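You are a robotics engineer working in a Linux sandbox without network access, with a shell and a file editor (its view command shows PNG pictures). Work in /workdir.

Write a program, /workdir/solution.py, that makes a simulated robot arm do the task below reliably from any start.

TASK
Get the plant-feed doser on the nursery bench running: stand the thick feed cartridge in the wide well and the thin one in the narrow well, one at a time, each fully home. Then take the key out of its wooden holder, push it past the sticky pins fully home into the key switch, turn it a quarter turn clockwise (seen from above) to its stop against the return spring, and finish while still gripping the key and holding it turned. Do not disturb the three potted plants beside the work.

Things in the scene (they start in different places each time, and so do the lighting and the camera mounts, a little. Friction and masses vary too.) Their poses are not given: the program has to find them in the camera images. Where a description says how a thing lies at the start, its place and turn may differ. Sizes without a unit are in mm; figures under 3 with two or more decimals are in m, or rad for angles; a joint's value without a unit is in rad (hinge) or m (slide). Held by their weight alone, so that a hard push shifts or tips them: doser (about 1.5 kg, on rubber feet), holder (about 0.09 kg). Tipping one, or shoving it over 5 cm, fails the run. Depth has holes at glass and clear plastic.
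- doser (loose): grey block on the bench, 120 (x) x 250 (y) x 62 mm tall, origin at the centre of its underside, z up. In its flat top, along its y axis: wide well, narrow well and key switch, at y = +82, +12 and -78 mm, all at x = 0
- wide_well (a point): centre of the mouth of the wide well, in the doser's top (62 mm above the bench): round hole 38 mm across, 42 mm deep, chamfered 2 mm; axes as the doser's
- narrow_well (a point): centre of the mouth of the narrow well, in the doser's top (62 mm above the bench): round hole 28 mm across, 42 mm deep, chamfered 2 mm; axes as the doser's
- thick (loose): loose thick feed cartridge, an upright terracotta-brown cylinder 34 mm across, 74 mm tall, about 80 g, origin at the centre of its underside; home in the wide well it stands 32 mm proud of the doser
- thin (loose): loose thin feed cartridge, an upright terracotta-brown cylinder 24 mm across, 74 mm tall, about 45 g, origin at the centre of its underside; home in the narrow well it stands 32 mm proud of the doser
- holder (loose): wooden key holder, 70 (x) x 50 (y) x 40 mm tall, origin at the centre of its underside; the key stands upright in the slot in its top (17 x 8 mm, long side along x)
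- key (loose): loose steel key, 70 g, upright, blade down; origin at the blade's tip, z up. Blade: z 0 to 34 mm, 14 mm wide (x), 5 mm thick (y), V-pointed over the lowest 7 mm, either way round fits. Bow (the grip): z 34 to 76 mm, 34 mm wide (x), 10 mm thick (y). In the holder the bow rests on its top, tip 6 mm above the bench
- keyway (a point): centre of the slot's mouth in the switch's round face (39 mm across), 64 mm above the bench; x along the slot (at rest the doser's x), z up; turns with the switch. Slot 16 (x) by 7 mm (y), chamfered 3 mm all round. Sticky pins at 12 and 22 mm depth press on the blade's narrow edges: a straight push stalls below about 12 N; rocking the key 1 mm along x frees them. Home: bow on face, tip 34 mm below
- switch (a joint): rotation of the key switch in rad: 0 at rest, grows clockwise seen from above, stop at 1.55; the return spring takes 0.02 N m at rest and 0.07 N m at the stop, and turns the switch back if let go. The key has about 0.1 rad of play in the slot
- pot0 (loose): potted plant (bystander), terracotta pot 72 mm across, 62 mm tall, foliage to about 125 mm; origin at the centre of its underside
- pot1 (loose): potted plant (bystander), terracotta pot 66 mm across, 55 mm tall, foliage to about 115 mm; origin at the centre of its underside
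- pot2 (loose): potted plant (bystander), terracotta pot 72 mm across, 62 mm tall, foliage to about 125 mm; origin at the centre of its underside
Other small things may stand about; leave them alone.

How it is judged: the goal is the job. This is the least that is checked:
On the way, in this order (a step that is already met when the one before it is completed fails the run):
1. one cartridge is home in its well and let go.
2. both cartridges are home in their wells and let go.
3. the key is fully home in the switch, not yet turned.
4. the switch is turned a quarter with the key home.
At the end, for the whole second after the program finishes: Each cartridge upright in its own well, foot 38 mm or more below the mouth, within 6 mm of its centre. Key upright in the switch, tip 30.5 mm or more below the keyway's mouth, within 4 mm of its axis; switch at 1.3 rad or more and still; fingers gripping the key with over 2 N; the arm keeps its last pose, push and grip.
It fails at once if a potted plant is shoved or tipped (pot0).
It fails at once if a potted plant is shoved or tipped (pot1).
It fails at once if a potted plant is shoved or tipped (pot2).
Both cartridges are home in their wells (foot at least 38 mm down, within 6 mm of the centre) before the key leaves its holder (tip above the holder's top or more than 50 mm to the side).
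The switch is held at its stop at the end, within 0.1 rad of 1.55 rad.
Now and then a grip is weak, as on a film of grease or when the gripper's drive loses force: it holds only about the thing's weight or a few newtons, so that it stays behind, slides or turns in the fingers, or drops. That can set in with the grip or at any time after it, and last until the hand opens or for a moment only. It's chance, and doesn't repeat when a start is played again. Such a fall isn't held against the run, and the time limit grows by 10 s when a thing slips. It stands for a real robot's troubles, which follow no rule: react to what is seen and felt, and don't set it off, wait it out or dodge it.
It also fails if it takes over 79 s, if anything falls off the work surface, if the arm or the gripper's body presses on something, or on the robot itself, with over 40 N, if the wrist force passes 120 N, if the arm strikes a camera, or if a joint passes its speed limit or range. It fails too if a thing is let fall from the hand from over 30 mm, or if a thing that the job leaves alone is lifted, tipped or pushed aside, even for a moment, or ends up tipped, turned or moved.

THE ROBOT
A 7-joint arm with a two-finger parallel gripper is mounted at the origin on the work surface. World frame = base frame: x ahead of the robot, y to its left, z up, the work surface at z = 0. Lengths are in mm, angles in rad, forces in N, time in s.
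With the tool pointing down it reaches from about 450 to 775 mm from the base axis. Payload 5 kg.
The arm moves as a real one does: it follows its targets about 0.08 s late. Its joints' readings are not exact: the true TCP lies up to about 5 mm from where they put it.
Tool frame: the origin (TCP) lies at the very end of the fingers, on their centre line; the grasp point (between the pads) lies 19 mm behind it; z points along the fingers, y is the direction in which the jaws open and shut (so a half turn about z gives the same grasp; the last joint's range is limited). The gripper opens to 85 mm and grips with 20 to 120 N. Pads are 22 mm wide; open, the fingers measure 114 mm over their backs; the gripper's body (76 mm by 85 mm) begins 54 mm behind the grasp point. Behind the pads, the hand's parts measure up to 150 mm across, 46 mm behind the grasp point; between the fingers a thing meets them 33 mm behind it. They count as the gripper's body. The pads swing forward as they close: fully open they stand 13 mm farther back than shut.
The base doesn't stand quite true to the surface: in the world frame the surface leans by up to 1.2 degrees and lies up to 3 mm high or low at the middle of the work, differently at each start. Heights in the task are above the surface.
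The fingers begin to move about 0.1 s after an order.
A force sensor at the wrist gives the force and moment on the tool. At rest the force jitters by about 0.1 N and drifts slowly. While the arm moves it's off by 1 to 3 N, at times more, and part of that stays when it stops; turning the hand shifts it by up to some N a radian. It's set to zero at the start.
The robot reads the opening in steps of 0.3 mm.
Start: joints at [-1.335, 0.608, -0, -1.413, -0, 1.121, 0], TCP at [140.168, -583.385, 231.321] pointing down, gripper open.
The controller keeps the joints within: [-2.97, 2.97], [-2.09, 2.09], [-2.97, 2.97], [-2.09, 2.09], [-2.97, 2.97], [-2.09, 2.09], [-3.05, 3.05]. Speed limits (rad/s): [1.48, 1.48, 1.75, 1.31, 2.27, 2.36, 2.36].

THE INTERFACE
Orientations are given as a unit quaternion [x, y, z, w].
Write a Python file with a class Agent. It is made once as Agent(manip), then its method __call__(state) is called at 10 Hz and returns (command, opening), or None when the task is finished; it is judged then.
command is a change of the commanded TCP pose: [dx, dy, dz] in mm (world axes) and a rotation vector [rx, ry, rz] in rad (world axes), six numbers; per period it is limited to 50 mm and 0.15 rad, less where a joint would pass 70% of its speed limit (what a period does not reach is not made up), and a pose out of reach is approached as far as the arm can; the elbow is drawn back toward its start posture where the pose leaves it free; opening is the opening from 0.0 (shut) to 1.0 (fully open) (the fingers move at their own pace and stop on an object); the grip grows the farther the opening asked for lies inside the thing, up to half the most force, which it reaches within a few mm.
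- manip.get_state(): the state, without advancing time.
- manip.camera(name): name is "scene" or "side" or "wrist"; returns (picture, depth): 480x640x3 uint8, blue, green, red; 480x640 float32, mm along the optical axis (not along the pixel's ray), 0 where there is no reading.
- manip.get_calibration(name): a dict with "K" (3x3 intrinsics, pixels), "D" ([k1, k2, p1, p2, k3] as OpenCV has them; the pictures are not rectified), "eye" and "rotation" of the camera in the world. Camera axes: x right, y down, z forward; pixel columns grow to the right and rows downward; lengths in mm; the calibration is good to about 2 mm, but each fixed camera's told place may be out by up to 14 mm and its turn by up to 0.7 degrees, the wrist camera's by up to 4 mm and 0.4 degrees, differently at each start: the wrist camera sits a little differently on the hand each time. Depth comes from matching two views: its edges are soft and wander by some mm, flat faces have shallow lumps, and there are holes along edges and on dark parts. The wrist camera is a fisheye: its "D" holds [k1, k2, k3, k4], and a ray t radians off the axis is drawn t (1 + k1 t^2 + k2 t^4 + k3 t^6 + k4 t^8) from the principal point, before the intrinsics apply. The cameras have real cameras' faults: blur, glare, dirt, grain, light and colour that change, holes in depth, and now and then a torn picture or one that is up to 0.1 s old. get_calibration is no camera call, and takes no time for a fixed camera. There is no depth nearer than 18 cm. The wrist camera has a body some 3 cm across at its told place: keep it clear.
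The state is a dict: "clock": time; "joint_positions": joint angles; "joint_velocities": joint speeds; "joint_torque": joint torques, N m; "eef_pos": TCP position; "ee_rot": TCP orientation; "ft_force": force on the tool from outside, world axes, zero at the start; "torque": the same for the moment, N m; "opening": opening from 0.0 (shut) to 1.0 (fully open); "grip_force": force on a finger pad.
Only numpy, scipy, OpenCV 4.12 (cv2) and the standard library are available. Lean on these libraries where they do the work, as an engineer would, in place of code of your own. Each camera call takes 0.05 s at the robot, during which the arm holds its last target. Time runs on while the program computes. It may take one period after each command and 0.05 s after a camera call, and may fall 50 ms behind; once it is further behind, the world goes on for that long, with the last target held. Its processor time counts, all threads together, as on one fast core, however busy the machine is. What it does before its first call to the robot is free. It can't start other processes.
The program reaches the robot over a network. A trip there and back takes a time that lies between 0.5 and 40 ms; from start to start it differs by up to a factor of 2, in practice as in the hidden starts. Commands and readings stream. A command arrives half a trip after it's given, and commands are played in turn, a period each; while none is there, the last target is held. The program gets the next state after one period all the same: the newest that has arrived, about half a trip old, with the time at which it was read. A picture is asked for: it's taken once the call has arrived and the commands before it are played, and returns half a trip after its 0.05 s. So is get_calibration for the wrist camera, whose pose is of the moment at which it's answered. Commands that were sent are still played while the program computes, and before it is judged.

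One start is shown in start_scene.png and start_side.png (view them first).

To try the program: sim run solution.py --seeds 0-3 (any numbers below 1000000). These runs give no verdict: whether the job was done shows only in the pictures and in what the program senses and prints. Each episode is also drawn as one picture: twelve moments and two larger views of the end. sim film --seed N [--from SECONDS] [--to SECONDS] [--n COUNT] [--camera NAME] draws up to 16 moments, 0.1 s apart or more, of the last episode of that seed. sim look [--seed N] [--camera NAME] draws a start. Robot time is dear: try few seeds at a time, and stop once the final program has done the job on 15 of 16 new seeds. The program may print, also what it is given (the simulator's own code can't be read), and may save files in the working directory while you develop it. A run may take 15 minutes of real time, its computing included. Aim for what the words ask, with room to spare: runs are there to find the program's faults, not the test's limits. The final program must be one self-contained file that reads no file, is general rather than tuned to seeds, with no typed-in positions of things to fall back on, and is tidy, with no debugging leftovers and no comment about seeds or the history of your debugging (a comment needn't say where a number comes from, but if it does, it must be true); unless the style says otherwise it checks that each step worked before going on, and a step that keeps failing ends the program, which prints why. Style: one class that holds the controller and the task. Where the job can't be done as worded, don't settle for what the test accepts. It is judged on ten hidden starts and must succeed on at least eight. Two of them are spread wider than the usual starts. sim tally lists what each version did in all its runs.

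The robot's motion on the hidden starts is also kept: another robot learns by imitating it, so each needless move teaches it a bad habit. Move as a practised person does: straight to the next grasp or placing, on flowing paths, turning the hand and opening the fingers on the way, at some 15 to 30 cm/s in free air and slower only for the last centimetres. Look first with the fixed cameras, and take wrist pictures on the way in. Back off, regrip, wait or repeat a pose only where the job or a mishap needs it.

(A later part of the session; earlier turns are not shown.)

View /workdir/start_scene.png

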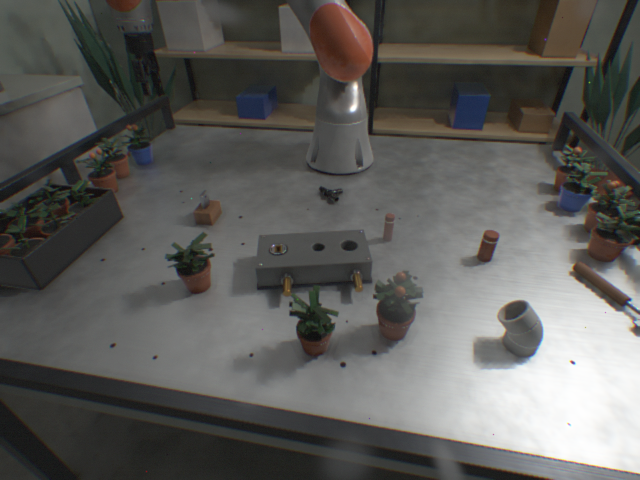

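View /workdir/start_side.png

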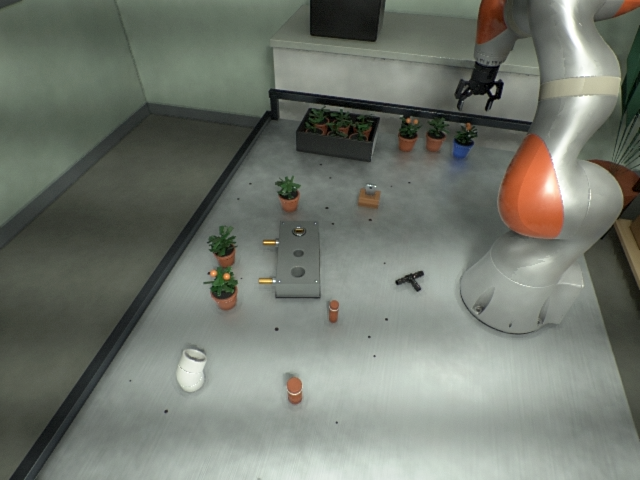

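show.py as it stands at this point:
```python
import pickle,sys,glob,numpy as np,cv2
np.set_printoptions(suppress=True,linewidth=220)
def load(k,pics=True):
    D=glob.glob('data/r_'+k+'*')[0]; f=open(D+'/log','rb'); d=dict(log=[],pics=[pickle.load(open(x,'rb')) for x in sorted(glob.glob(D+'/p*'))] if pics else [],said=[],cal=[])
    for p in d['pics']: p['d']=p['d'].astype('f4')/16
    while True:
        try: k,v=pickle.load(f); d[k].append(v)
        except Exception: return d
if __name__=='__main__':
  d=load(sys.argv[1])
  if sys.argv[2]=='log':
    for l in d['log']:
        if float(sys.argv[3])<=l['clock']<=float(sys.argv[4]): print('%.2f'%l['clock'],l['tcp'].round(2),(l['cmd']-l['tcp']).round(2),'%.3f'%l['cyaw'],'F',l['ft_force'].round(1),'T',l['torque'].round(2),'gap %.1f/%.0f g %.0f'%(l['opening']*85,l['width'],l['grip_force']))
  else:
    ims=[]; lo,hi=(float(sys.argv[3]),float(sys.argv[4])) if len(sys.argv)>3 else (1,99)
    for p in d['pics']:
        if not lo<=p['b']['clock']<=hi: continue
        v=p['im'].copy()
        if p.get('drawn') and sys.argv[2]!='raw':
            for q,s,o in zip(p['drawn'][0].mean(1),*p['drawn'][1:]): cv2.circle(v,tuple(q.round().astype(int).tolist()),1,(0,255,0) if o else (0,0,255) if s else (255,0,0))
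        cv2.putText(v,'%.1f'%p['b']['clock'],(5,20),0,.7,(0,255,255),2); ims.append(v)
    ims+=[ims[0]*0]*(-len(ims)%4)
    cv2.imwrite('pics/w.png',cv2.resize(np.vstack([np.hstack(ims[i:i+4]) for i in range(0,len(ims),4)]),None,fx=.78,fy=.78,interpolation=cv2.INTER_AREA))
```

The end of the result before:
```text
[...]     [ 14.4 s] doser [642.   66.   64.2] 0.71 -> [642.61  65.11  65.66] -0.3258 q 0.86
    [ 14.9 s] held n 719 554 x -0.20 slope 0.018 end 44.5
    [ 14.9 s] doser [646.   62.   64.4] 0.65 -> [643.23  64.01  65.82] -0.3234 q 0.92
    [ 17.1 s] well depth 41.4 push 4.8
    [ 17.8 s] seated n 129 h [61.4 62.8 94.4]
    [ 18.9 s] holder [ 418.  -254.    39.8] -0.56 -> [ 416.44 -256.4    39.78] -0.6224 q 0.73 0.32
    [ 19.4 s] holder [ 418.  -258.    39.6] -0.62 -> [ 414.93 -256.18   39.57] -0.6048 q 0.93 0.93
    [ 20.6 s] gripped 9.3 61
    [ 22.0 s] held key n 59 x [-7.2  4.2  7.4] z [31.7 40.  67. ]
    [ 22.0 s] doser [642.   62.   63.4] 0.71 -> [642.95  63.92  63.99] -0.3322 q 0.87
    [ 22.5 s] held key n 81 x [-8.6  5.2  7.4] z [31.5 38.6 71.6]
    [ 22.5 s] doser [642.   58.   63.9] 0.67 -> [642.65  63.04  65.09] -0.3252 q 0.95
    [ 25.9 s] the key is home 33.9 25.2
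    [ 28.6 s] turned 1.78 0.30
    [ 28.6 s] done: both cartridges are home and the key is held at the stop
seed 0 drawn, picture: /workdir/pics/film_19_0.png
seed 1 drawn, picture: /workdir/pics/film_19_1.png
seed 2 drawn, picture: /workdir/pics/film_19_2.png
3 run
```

```bash
cd /workdir; python3 show.py 1216.88 log 6.5 9.4 | cut -c1-140;  python3 show.py 1216.88 log 25.5 35 | cut -c1-140
```

View /workdir/pics/film_19_0.png

```text
6.53 [585.54 228.16 142.14] [-16.26 -44.07  27.82] -0.410 F [-3.1 -0.3  0.2] T [0.04 0.05 0.01] gap 32.1/0 g 60
6.62 [577.98 207.16 158.6 ] [-18.07 -48.75  17.24] -0.410 F [-3.   0.1  0.5] T [0.01 0.07 0.01] gap 32.1/0 g 60
6.72 [569.29 183.14 169.56] [-18.88 -50.8    6.97] -0.410 F [-2.2 -0.4  0.8] T [-0.    0.07  0.01] gap 32.1/0 g 60
6.83 [559.99 157.55 175.25] [-18.3  -52.34  -3.79] -0.394 F [-2.1 -0.9  0.4] T [-0.02  0.08  0.01] gap 32.1/0 g 60
7.01 [549.3  128.17 175.79] [-13.4  -40.13 -11.98] -0.387 F [-1.5  5.1  0.8] T [0.34 0.01 0.02] gap 32.1/0 g 60
7.11 [542.11 105.92 170.83] [ -9.4  -27.38 -17.37] -0.383 F [-3.6 -2.2  0.1] T [-0.15  0.12  0.02] gap 32.1/0 g 60
7.21 [536.35  88.66 163.13] [ -4.03 -11.29 -19.85] -0.383 F [-3.7 -2.5 -0.1] T [-0.15  0.13  0.02] gap 32.1/0 g 60
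7.31 [533.17  79.47 153.18] [  1.46   4.13 -15.42] -0.383 F [-3.4 -2.7 -0.9] T [-0.16  0.13  0.02] gap 32.1/0 g 60
7.49 [532.66  78.31 142.4 ] [ 3.58  9.24 -9.4 ] -0.383 F [-3.4 -2.1  0.3] T [-0.13  0.12  0.03] gap 32.1/0 g 60
7.67 [534.86  84.21 136.98] [ 2.09  5.1  -6.8 ] -0.383 F [-3.4 -1.6 -0. ] T [-0.08  0.1   0.01] gap 32.1/0 g 60
7.78 [536.13  87.32 133.14] [ 1.18  2.86 -9.05] -0.383 F [-2.9 -0.2 -1.2] T [-0.01  0.08  0.03] gap 32.1/0 g 60
7.88 [536.93  89.24 129.54] [ 0.38  0.94 -9.36] -0.383 F [-2.7 -0.2  0. ] T [-0.01  0.07  0.03] gap 32.1/0 g 60
7.97 [537.23  90.08 124.23] [ 0.08  0.1  -6.72] -0.383 F [-3.2 -0.7 -1.4] T [-0.03  0.09  0.  ] gap 32.1/0 g 60
8.07 [537.23  90.18 120.22] [ 0.08  0.01 -3.68] -0.383 F [-2.9 -0.4 -1.2] T [-0.04  0.08  0.02] gap 32.1/0 g 60
8.18 [537.23  90.18 117.66] [ 0.08  0.01 -2.62] -0.383 F [-3.1 -0.6 -1.2] T [-0.03  0.09  0.02] gap 32.1/0 g 60
8.28 [537.26  90.18 116.39] [ 0.04 -0.   -2.85] -0.383 F [-2.9 -0.8 -0.8] T [-0.03  0.09  0.02] gap 32.1/0 g 60
8.38 [537.28  90.19 114.97] [ 0.03 -0.01 -1.53] -0.383 F [-3.2 -2.   5.8] T [-0.19  0.1   0.01] gap 32.1/0 g 60
8.47 [537.77  90.05 114.27] [-0.51 -0.06 -0.33] -0.383 F [-4.2 -5.1 24.8] T [-0.69  0.48  0.04] gap 32.1/0 g 62
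8.57 [537.85  89.99 114.24] [-0.64 -0.15  0.2 ] -0.383 F [-4.3 -4.5 22.9] T [-0.56  0.51  0.05] gap 32.1/0 g 62
8.68 [537.69  89.93 114.51] [-0.5  -0.13  0.44] -0.383 F [-3.9 -2.4 15. ] T [-0.15  0.37  0.04] gap 32.1/0 g 61
8.78 [537.48  89.91 114.79] [-0.29 -0.1   0.24] -0.383 F [-3.  -0.6  7.6] T [0.17 0.2  0.03] gap 32.1/0 g 61
8.88 [537.33  89.91 115.03] [-0.14 -0.1  -0.4 ] -0.383 F [-2.9  0.   2. ] T [0.25 0.09 0.03] gap 32.1/0 g 60
8.97 [537.3   89.88 115.02] [-0.11 -0.08 -0.79] -0.383 F [-2.8 -0.4  2.7] T [0.19 0.06 0.01] gap 32.1/0 g 60
9.07 [537.38  89.86 114.79] [-0.19 -0.06 -0.4 ] -0.383 F [-2.9 -1.   8.4] T [0.09 0.1  0.01] gap 32.1/0 g 60
9.18 [537.5   89.84 114.64] [-1.16 -1.55  8.08] -0.380 F [-3.2 -1.5 11.8] T [0.02 0.18 0.02] gap 32.1/0 g 61
9.36 [537.05  89.54 115.87] [-1.27 -2.23 21.73] -0.378 F [-2.9 -0.2 -2.9] T [-0.01  0.09  0.02] gap 32.1/0 g 60
25.51 [475.43 -60.1  108.35] [ 0.05  0.05 -3.13] -0.395 F [-3.3 -2.3 -0.1] T [-0.37  0.24  0.02] gap 9.9/0 g 9
25.61 [475.41 -60.14 106.75] [ 0.07  0.07 -3.13] -0.395 F [-3.4 -2.5 -0.3] T [-0.46  0.26  0.04] gap 9.9/0 g 9
25.71 [475.4  -60.16 105.14] [ 0.07  0.06 -3.13] -0.395 F [-3.9 -2.5 -0.2] T [-0.49  0.27  0.02] gap 9.9/0 g 9
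25.81 [475.4  -60.18 103.54] [ 0.06  0.06 -3.13] -0.395 F [-3.7 -2.5 -0.1] T [-0.49  0.28  0.02] gap 9.9/0 g 9
25.91 [475.39 -60.2  101.95] [ 0.07  0.08 -3.13] -0.395 F [-3.6 -2.3 -0.1] T [-0.45  0.28  0.02] gap 9.9/0 g 9
26.01 [475.39 -60.22 100.35] [ 0.06  0.07 -3.13] -0.395 F [-3.7 -2.4 -0.1] T [-0.43  0.24  0.03] gap 9.9/0 g 9
26.11 [475.38 -60.22  98.74] [ 0.07  0.06 -3.13] -0.395 F [-3.3 -2.5  0.1] T [-0.42  0.25  0.02] gap 9.9/0 g 9
26.21 [475.38 -60.24  97.15] [ 0.07  0.06 -3.13] -0.395 F [-3.6 -2.4 -0.4] T [-0.41  0.25  0.03] gap 9.9/0 g 9
26.31 [475.38 -60.24  95.55] [ 0.07  0.07 -1.53] -0.395 F [-3.5 -2.2 -0.4] T [-0.38  0.24  0.02] gap 9.9/16 g 9
26.41 [475.33 -60.25  94.2 ] [ 0.12  0.07 -0.19] -0.395 F [-3.7 -2.2 -0.3] T [-0.38  0.28  0.03] gap 9.9/16 g 9
26.51 [475.41 -60.19  94.01] [0.03 0.01 2.54] -0.395 F [-3.  -0.8  0.2] T [-0.05  0.09  0.02] gap 15.9/16 g 0
26.61 [475.38 -60.16  94.42] [ 0.07 -0.02  2.13] -0.395 F [-3.  -0.8 -0.3] T [-0.04  0.1   0.02] gap 15.9/0 g 0
26.71 [475.46 -60.18  96.2 ] [-0.01  0.    0.35] -0.395 F [-3.  -0.8  0.4] T [-0.04  0.08  0.02] gap 15.9/0 g 0
26.81 [475.45 -60.21  96.54] [-0.01  0.04  0.  ] -0.395 F [-3.3 -2.3 -0.1] T [-0.38  0.16  0.02] gap 8.9/0 g 63
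26.91 [475.44 -60.24  96.55] [ 0.    0.07 -0.6 ] -0.395 F [-3.  -1.8 -0.2] T [-0.29  0.12  0.03] gap 8.9/0 g 63
27.01 [475.47 -60.25  96.45] [-0.03  0.07 -1.1 ] -0.395 F [-3.  -2.   1.3] T [-0.31  0.12  0.03] gap 8.9/0 g 63
27.11 [475.47 -60.24  95.96] [-0.03  0.07 -1.21] -0.395 F [-3.  -1.7  2.2] T [-0.29  0.18  0.03] gap 8.9/0 g 63
27.21 [475.48 -60.24  95.39] [-0.04  0.07 -1.24] -0.395 F [-3.7 -1.8  3.5] T [-0.28  0.26  0.04] gap 8.9/0 g 64
27.31 [475.48 -60.24  94.8 ] [-0.03  0.06 -1.25] -0.395 F [-3.5 -1.8  3.8] T [-0.26  0.3   0.02] gap 8.9/0 g 64
27.41 [475.47 -60.24  94.19] [-0.02  0.06 -1.24] -0.395 F [-3.5 -1.9  3.5] T [-0.26  0.26  0.03] gap 8.9/0 g 64
27.51 [475.47 -60.24  93.59] [-0.02  0.06 -1.24] -0.395 F [-2.9 -1.6  2.6] T [-0.27  0.23  0.03] gap 8.9/0 g 63
27.61 [475.45 -60.25  92.98] [-0.01  0.07 -1.23] -0.395 F [-3.3 -1.7  2.7] T [-0.28  0.22  0.03] gap 8.9/0 g 63
27.71 [475.47 -60.24  92.37] [-0.02  0.06 -1.23] -0.395 F [-3.3 -1.7  2.1] T [-0.3   0.21  0.03] gap 8.9/0 g 63
27.81 [475.46 -60.24  91.77] [-0.02  0.07 -1.22] -0.395 F [-3.1 -1.7  2.2] T [-0.28  0.21  0.02] gap 8.9/0 g 63
27.91 [475.47 -60.24  91.18] [-0.03  0.07 -1.23] -0.395 F [-3.2 -2.   2.6] T [-0.29  0.21  0.03] gap 8.9/0 g 63
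28.01 [475.46 -60.25  90.58] [-0.02  0.07 -1.23] -0.395 F [-3.2 -2.   2.1] T [-0.3   0.2   0.02] gap 8.9/0 g 63
28.11 [475.47 -60.25  89.98] [-0.02  0.07 -1.23] -0.395 F [-3.4 -2.5  2. ] T [-0.46  0.21  0.02] gap 8.9/0 g 63
28.21 [475.45 -60.29  89.36] [-0.01  0.11 -0.61] -0.395 F [-3.1 -2.4  1.3] T [-0.49  0.18  0.02] gap 9.6/16 g 13
28.31 [475.41 -60.27  88.84] [ 0.03  0.1  -0.09] -0.395 F [-3.5 -2.3  0.5] T [-0.42  0.23  0.02] gap 9.9/16 g 6
28.41 [475.42 -60.19  88.74] [0.02 0.01 5.91] -0.395 F [-2.9 -0.7  0.2] T [-0.04  0.1   0.02] gap 15.9/16 g 0
28.51 [475.33 -60.16  89.71] [ 0.12 -0.02  8.11] -0.395 F [-3.3 -1.  -1.1] T [-0.04  0.1   0.02] gap 15.9/16 g 0
28.61 [475.43 -60.16  94.37] [ 0.01 -0.01  3.45] -0.395 F [-2.8 -0.9  0.2] T [-0.04  0.1   0.02] gap 15.9/0 g 0
28.71 [475.52 -60.18  97.38] [-0.07  0.    0.44] -0.395 F [-2.8 -0.5  0.7] T [-0.02  0.09  0.02] gap 15.9/0 g 0
28.81 [475.47 -60.21  97.82] [-0.02  0.04 -0.  ] -0.395 F [-3.2 -2.4  0.2] T [-0.45  0.19  0.02] gap 8.6/0 g 62
28.91 [475.45 -60.25  97.82] [-0.    0.08 -0.61] -0.395 F [-3.  -1.7  0.1] T [-0.34  0.12  0.02] gap 8.6/0 g 62
29.01 [475.49 -60.27  97.74] [-0.04  0.09 -1.12] -0.395 F [-3.  -1.8  2.6] T [-0.36  0.17  0.02] gap 8.6/0 g 62
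29.11 [475.51 -60.27  97.27] [-0.07  0.09 -1.26] -0.395 F [-3.5 -1.9  5.3] T [-0.35  0.23  0.03] gap 8.6/0 g 62
29.21 [475.57 -60.28  96.76] [-0.13  0.11 -1.34] -0.395 F [-3.8 -2.3  9.9] T [-0.4   0.35  0.04] gap 8.6/0 g 63
29.31 [475.66 -60.31  96.23] [-0.21  0.13 -1.41] -0.395 F [-3.8 -2.4 11.3] T [-0.47  0.3   0.04] gap 8.6/0 g 63
29.41 [475.66 -60.31  95.62] [-0.22  0.14 -1.4 ] -0.395 F [-3.4 -2.7  8.5] T [-0.45  0.22  0.02] gap 8.6/0 g 63
29.51 [475.64 -60.31  94.98] [-0.2   0.14 -1.37] -0.395 F [-3.3 -2.2  6.9] T [-0.46  0.17  0.04] gap 8.6/0 g 63
29.61 [475.61 -60.31  94.35] [-0.17  0.13 -1.34] -0.395 F [-3.3 -2.1  5.5] T [-0.43  0.12  0.04] gap 8.6/0 g 63
29.71 [475.6  -60.3   93.73] [-0.15  0.12 -1.31] -0.395 F [-2.8 -2.3  4.6] T [-0.46  0.07  0.03] gap 8.6/0 g 63
29.81 [475.58 -60.3   93.11] [-0.14  0.12 -1.29] -0.395 F [-3.  -2.   4.3] T [-0.46  0.05  0.03] gap 8.6/0 g 62
29.91 [475.56 -60.28  92.49] [-0.12  0.1  -1.27] -0.395 F [-2.7 -2.1  2.4] T [-0.46  0.01  0.03] gap 8.6/0 g 62
30.01 [475.55 -60.29  91.86] [-0.11  0.12 -1.25] -0.395 F [-2.8 -2.2  2.6] T [-0.46  0.01  0.03] gap 8.6/0 g 62
30.11 [475.55 -60.29  91.26] [-0.1   0.11 -1.25] -0.395 F [-2.8 -2.5  1.9] T [-0.45 -0.    0.02] gap 8.6/0 g 62
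30.21 [475.55 -60.28  90.66] [-0.1   0.11 -1.25] -0.395 F [-2.9 -2.4  2.1] T [-0.44  0.01  0.03] gap 8.6/0 g 62
30.31 [475.54 -60.28  90.05] [-0.09  0.11 -1.24] -0.395 F [-2.7 -2.3  1.7] T [-0.46 -0.02  0.03] gap 8.6/0 g 62
30.41 [475.53 -60.29  89.46] [-0.09  0.12 -1.24] -0.395 F [-2.7 -2.4  2.5] T [-0.46  0.02  0.03] gap 8.6/0 g 62
30.51 [475.53 -60.29  88.85] [-0.09  0.11 -1.24] -0.395 F [-2.7 -2.4  1.6] T [-0.45 -0.02  0.03] gap 8.6/0 g 62
30.61 [475.53 -60.29  88.25] [-0.09  0.11 -1.24] -0.395 F [-2.8 -2.4  2.9] T [-0.47  0.01  0.02] gap 8.6/0 g 62
30.71 [475.59 -60.3   87.77] [-0.21  0.11 -1.11] -0.395 F [-5.3 -2.3 16. ] T [-0.44  0.51  0.04] gap 8.6/0 g 64
30.81 [475.7  -60.33  87.52] [ 0.35 -0.25 -0.58] -0.395 F [-8.4 -2.2 32.1] T [-0.36  1.21  0.04] gap 8.6/0 g 66
30.91 [475.8  -60.39  87.42] [-1.05  0.25  0.01] -0.395 F [-10.6  -1.2  37.7] T [-0.1   1.74  0.05] gap 8.6/0 g 67
31.01 [475.84 -60.46  87.56] [-2.32  0.8   0.02] -0.395 F [-9.1 -0.1 28.7] T [0.15 1.49 0.04] gap 8.6/0 g 66
31.11 [475.26 -60.21  87.81] [-1.62  0.51 -0.83] -0.395 F [-0.  -2.7 11.2] T [-0.49 -0.7   0.02] gap 8.6/0 g 63
31.21 [474.73 -60.01  87.85] [-0.71  0.18 -1.47] -0.395 F [ 4.5 -4.4  8.4] T [-0.96 -1.82  0.  ] gap 8.6/0 g 63
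31.31 [474.88 -60.11  87.57] [ 0.25 -0.21 -1.15] -0.395 F [ 1.1 -4.3 26. ] T [-0.89 -0.93  0.02] gap 8.6/0 g 65
31.41 [475.19 -60.22  87.35] [ 0.78 -0.5  -0.43] -0.395 F [-5.6 -3.  41.7] T [-0.53  0.57  0.04] gap 8.6/0 g 68
31.51 [475.67 -60.44  87.35] [-0.08 -0.17 -0.13] -0.435 F [-10.4   0.1  41.6] T [0.2  1.72 0.05] gap 8.6/0 g 68
31.61 [475.9  -60.57  87.52] [-0.7   0.16  0.  ] -0.515 F [-10.6   1.9  31.8] T [0.62 1.82 0.08] gap 8.6/0 g 66
31.71 [475.72 -60.51  87.67] [-0.7   0.26  0.03] -0.630 F [-6.9  1.5 21.2] T [0.43 0.85 0.06] gap 8.6/0 g 65
31.81 [475.55 -60.39  87.83] [-0.52  0.19 -0.05] -0.745 F [-2.5  0.  12.4] T [ 0.01 -0.    0.07] gap 8.6/0 g 64
31.91 [475.39 -60.39  87.91] [-0.33  0.18 -0.13] -0.860 F [-1.4 -2.3  7. ] T [-0.56 -0.26  0.05] gap 8.6/0 g 63
32.01 [475.37 -60.42  87.94] [-0.26  0.19 -0.16] -0.975 F [-1.1 -2.5  6. ] T [-0.8  -0.32  0.05] gap 8.6/0 g 63
32.11 [475.4  -60.45  87.95] [-0.2   0.19 -0.17] -1.090 F [-0.3 -2.7  5.7] T [-0.86 -0.34  0.06] gap 8.6/0 g 63
32.21 [475.43 -60.49  87.95] [-0.12  0.17 -0.17] -1.205 F [-0.  -3.2  6. ] T [-0.91 -0.28  0.06] gap 8.6/0 g 63
32.31 [475.49 -60.52  87.95] [-0.04  0.14 -0.17] -1.320 F [ 0.5 -3.4  6. ] T [-0.88 -0.18  0.07] gap 8.6/0 g 63
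32.41 [475.56 -60.57  87.95] [-0.03  0.16 -0.15] -1.435 F [-0.6 -2.5  7.7] T [-0.88 -0.02  0.07] gap 8.6/0 g 63
32.51 [475.65 -60.59  87.96] [-0.03  0.18 -0.13] -1.550 F [-0.2 -2.   7.8] T [-0.78  0.06  0.06] gap 8.6/0 g 63
32.61 [475.68 -60.62  87.96] [ 0.02  0.17 -0.11] -1.665 F [-0.6 -3.   8.3] T [-0.79  0.17  0.08] gap 8.6/0 g 63
32.71 [475.72 -60.63  87.97] [ 0.06  0.14 -0.09] -1.780 F [-0.5 -2.9  8.4] T [-0.83  0.34  0.07] gap 8.6/0 g 63
32.81 [475.76 -60.65  87.98] [ 0.11  0.13 -0.08] -1.872 F [-0.6 -2.9  8.3] T [-0.78  0.4   0.09] gap 8.6/0 g 63
32.91 [475.83 -60.67  88.  ] [ 0.14  0.1  -0.08] -1.933 F [-0.1 -3.   7.2] T [-0.75  0.4   0.09] gap 8.6/0 g 63
33.01 [475.9  -60.68  88.01] [ 0.15  0.07 -0.08] -1.972 F [-0.5 -3.1  6.9] T [-0.73  0.44  0.08] gap 8.6/0 g 63
33.11 [475.97 -60.7   88.02] [ 0.18  0.06 -0.08] -1.997 F [-0.2 -2.7  7.2] T [-0.71  0.53  0.09] gap 8.6/0 g 63
33.21 [476.01 -60.73  88.02] [ 0.24  0.07 -0.07] -2.022 F [-0.2 -2.4  6.8] T [-0.63  0.61  0.08] gap 8.6/0 g 63
33.31 [476.07 -60.79  88.03] [ 0.24  0.1  -0.06] -2.047 F [-1.  -2.8  6.9] T [-0.7   0.75  0.1 ] gap 8.6/0 g 63
33.41 [476.11 -60.86  88.03] [ 0.26  0.13 -0.06] -2.072 F [-1.  -3.   6.3] T [-0.64  0.75  0.1 ] gap 8.6/0 g 63
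33.51 [476.14 -60.78  88.02] [ 0.23  0.05 -0.05] -2.097 F [-1.8 -2.3  7.1] T [-0.53  0.89  0.09] gap 8.6/0 g 63
33.61 [476.18 -60.85  88.02] [ 0.23  0.09 -0.03] -2.122 F [-1.3 -2.9  7.2] T [-0.64  0.86  0.1 ] gap 8.6/0 g 63
33.71 [476.21 -60.89  88.04] [ 0.26  0.1  -0.05] -2.147 F [-1.1 -2.9  6. ] T [-0.59  0.77  0.08] gap 8.6/0 g 63
33.81 [476.24 -60.84  88.03] [ 0.27  0.02 -0.03] -2.172 F [-1.2 -3.1  6.8] T [-0.64  0.95  0.14] gap 8.6/0 g 63
33.91 [476.23 -60.92  88.03] [ 0.28  0.1  -0.03] -2.172 F [-1.4 -3.1  6.5] T [-0.54  0.92  0.24] gap 8.6/0 g 63
34.01 [476.25 -60.91  88.03] [ 0.26  0.09 -0.03] -2.172 F [-2.1 -3.3  7. ] T [-0.62  1.04  0.31] gap 8.6/0 g 63
34.11 [476.26 -60.87  88.02] [ 0.26  0.04 -0.02] -2.172 F [-2.1 -2.8  6.6] T [-0.55  1.    0.31] gap 8.6/0 g 63
34.21 [476.25 -60.87  88.02] [ 0.26  0.05 -0.02] -2.172 F [-1.9 -2.9  6.4] T [-0.55  0.97  0.33] gap 8.6/0 g 63
```

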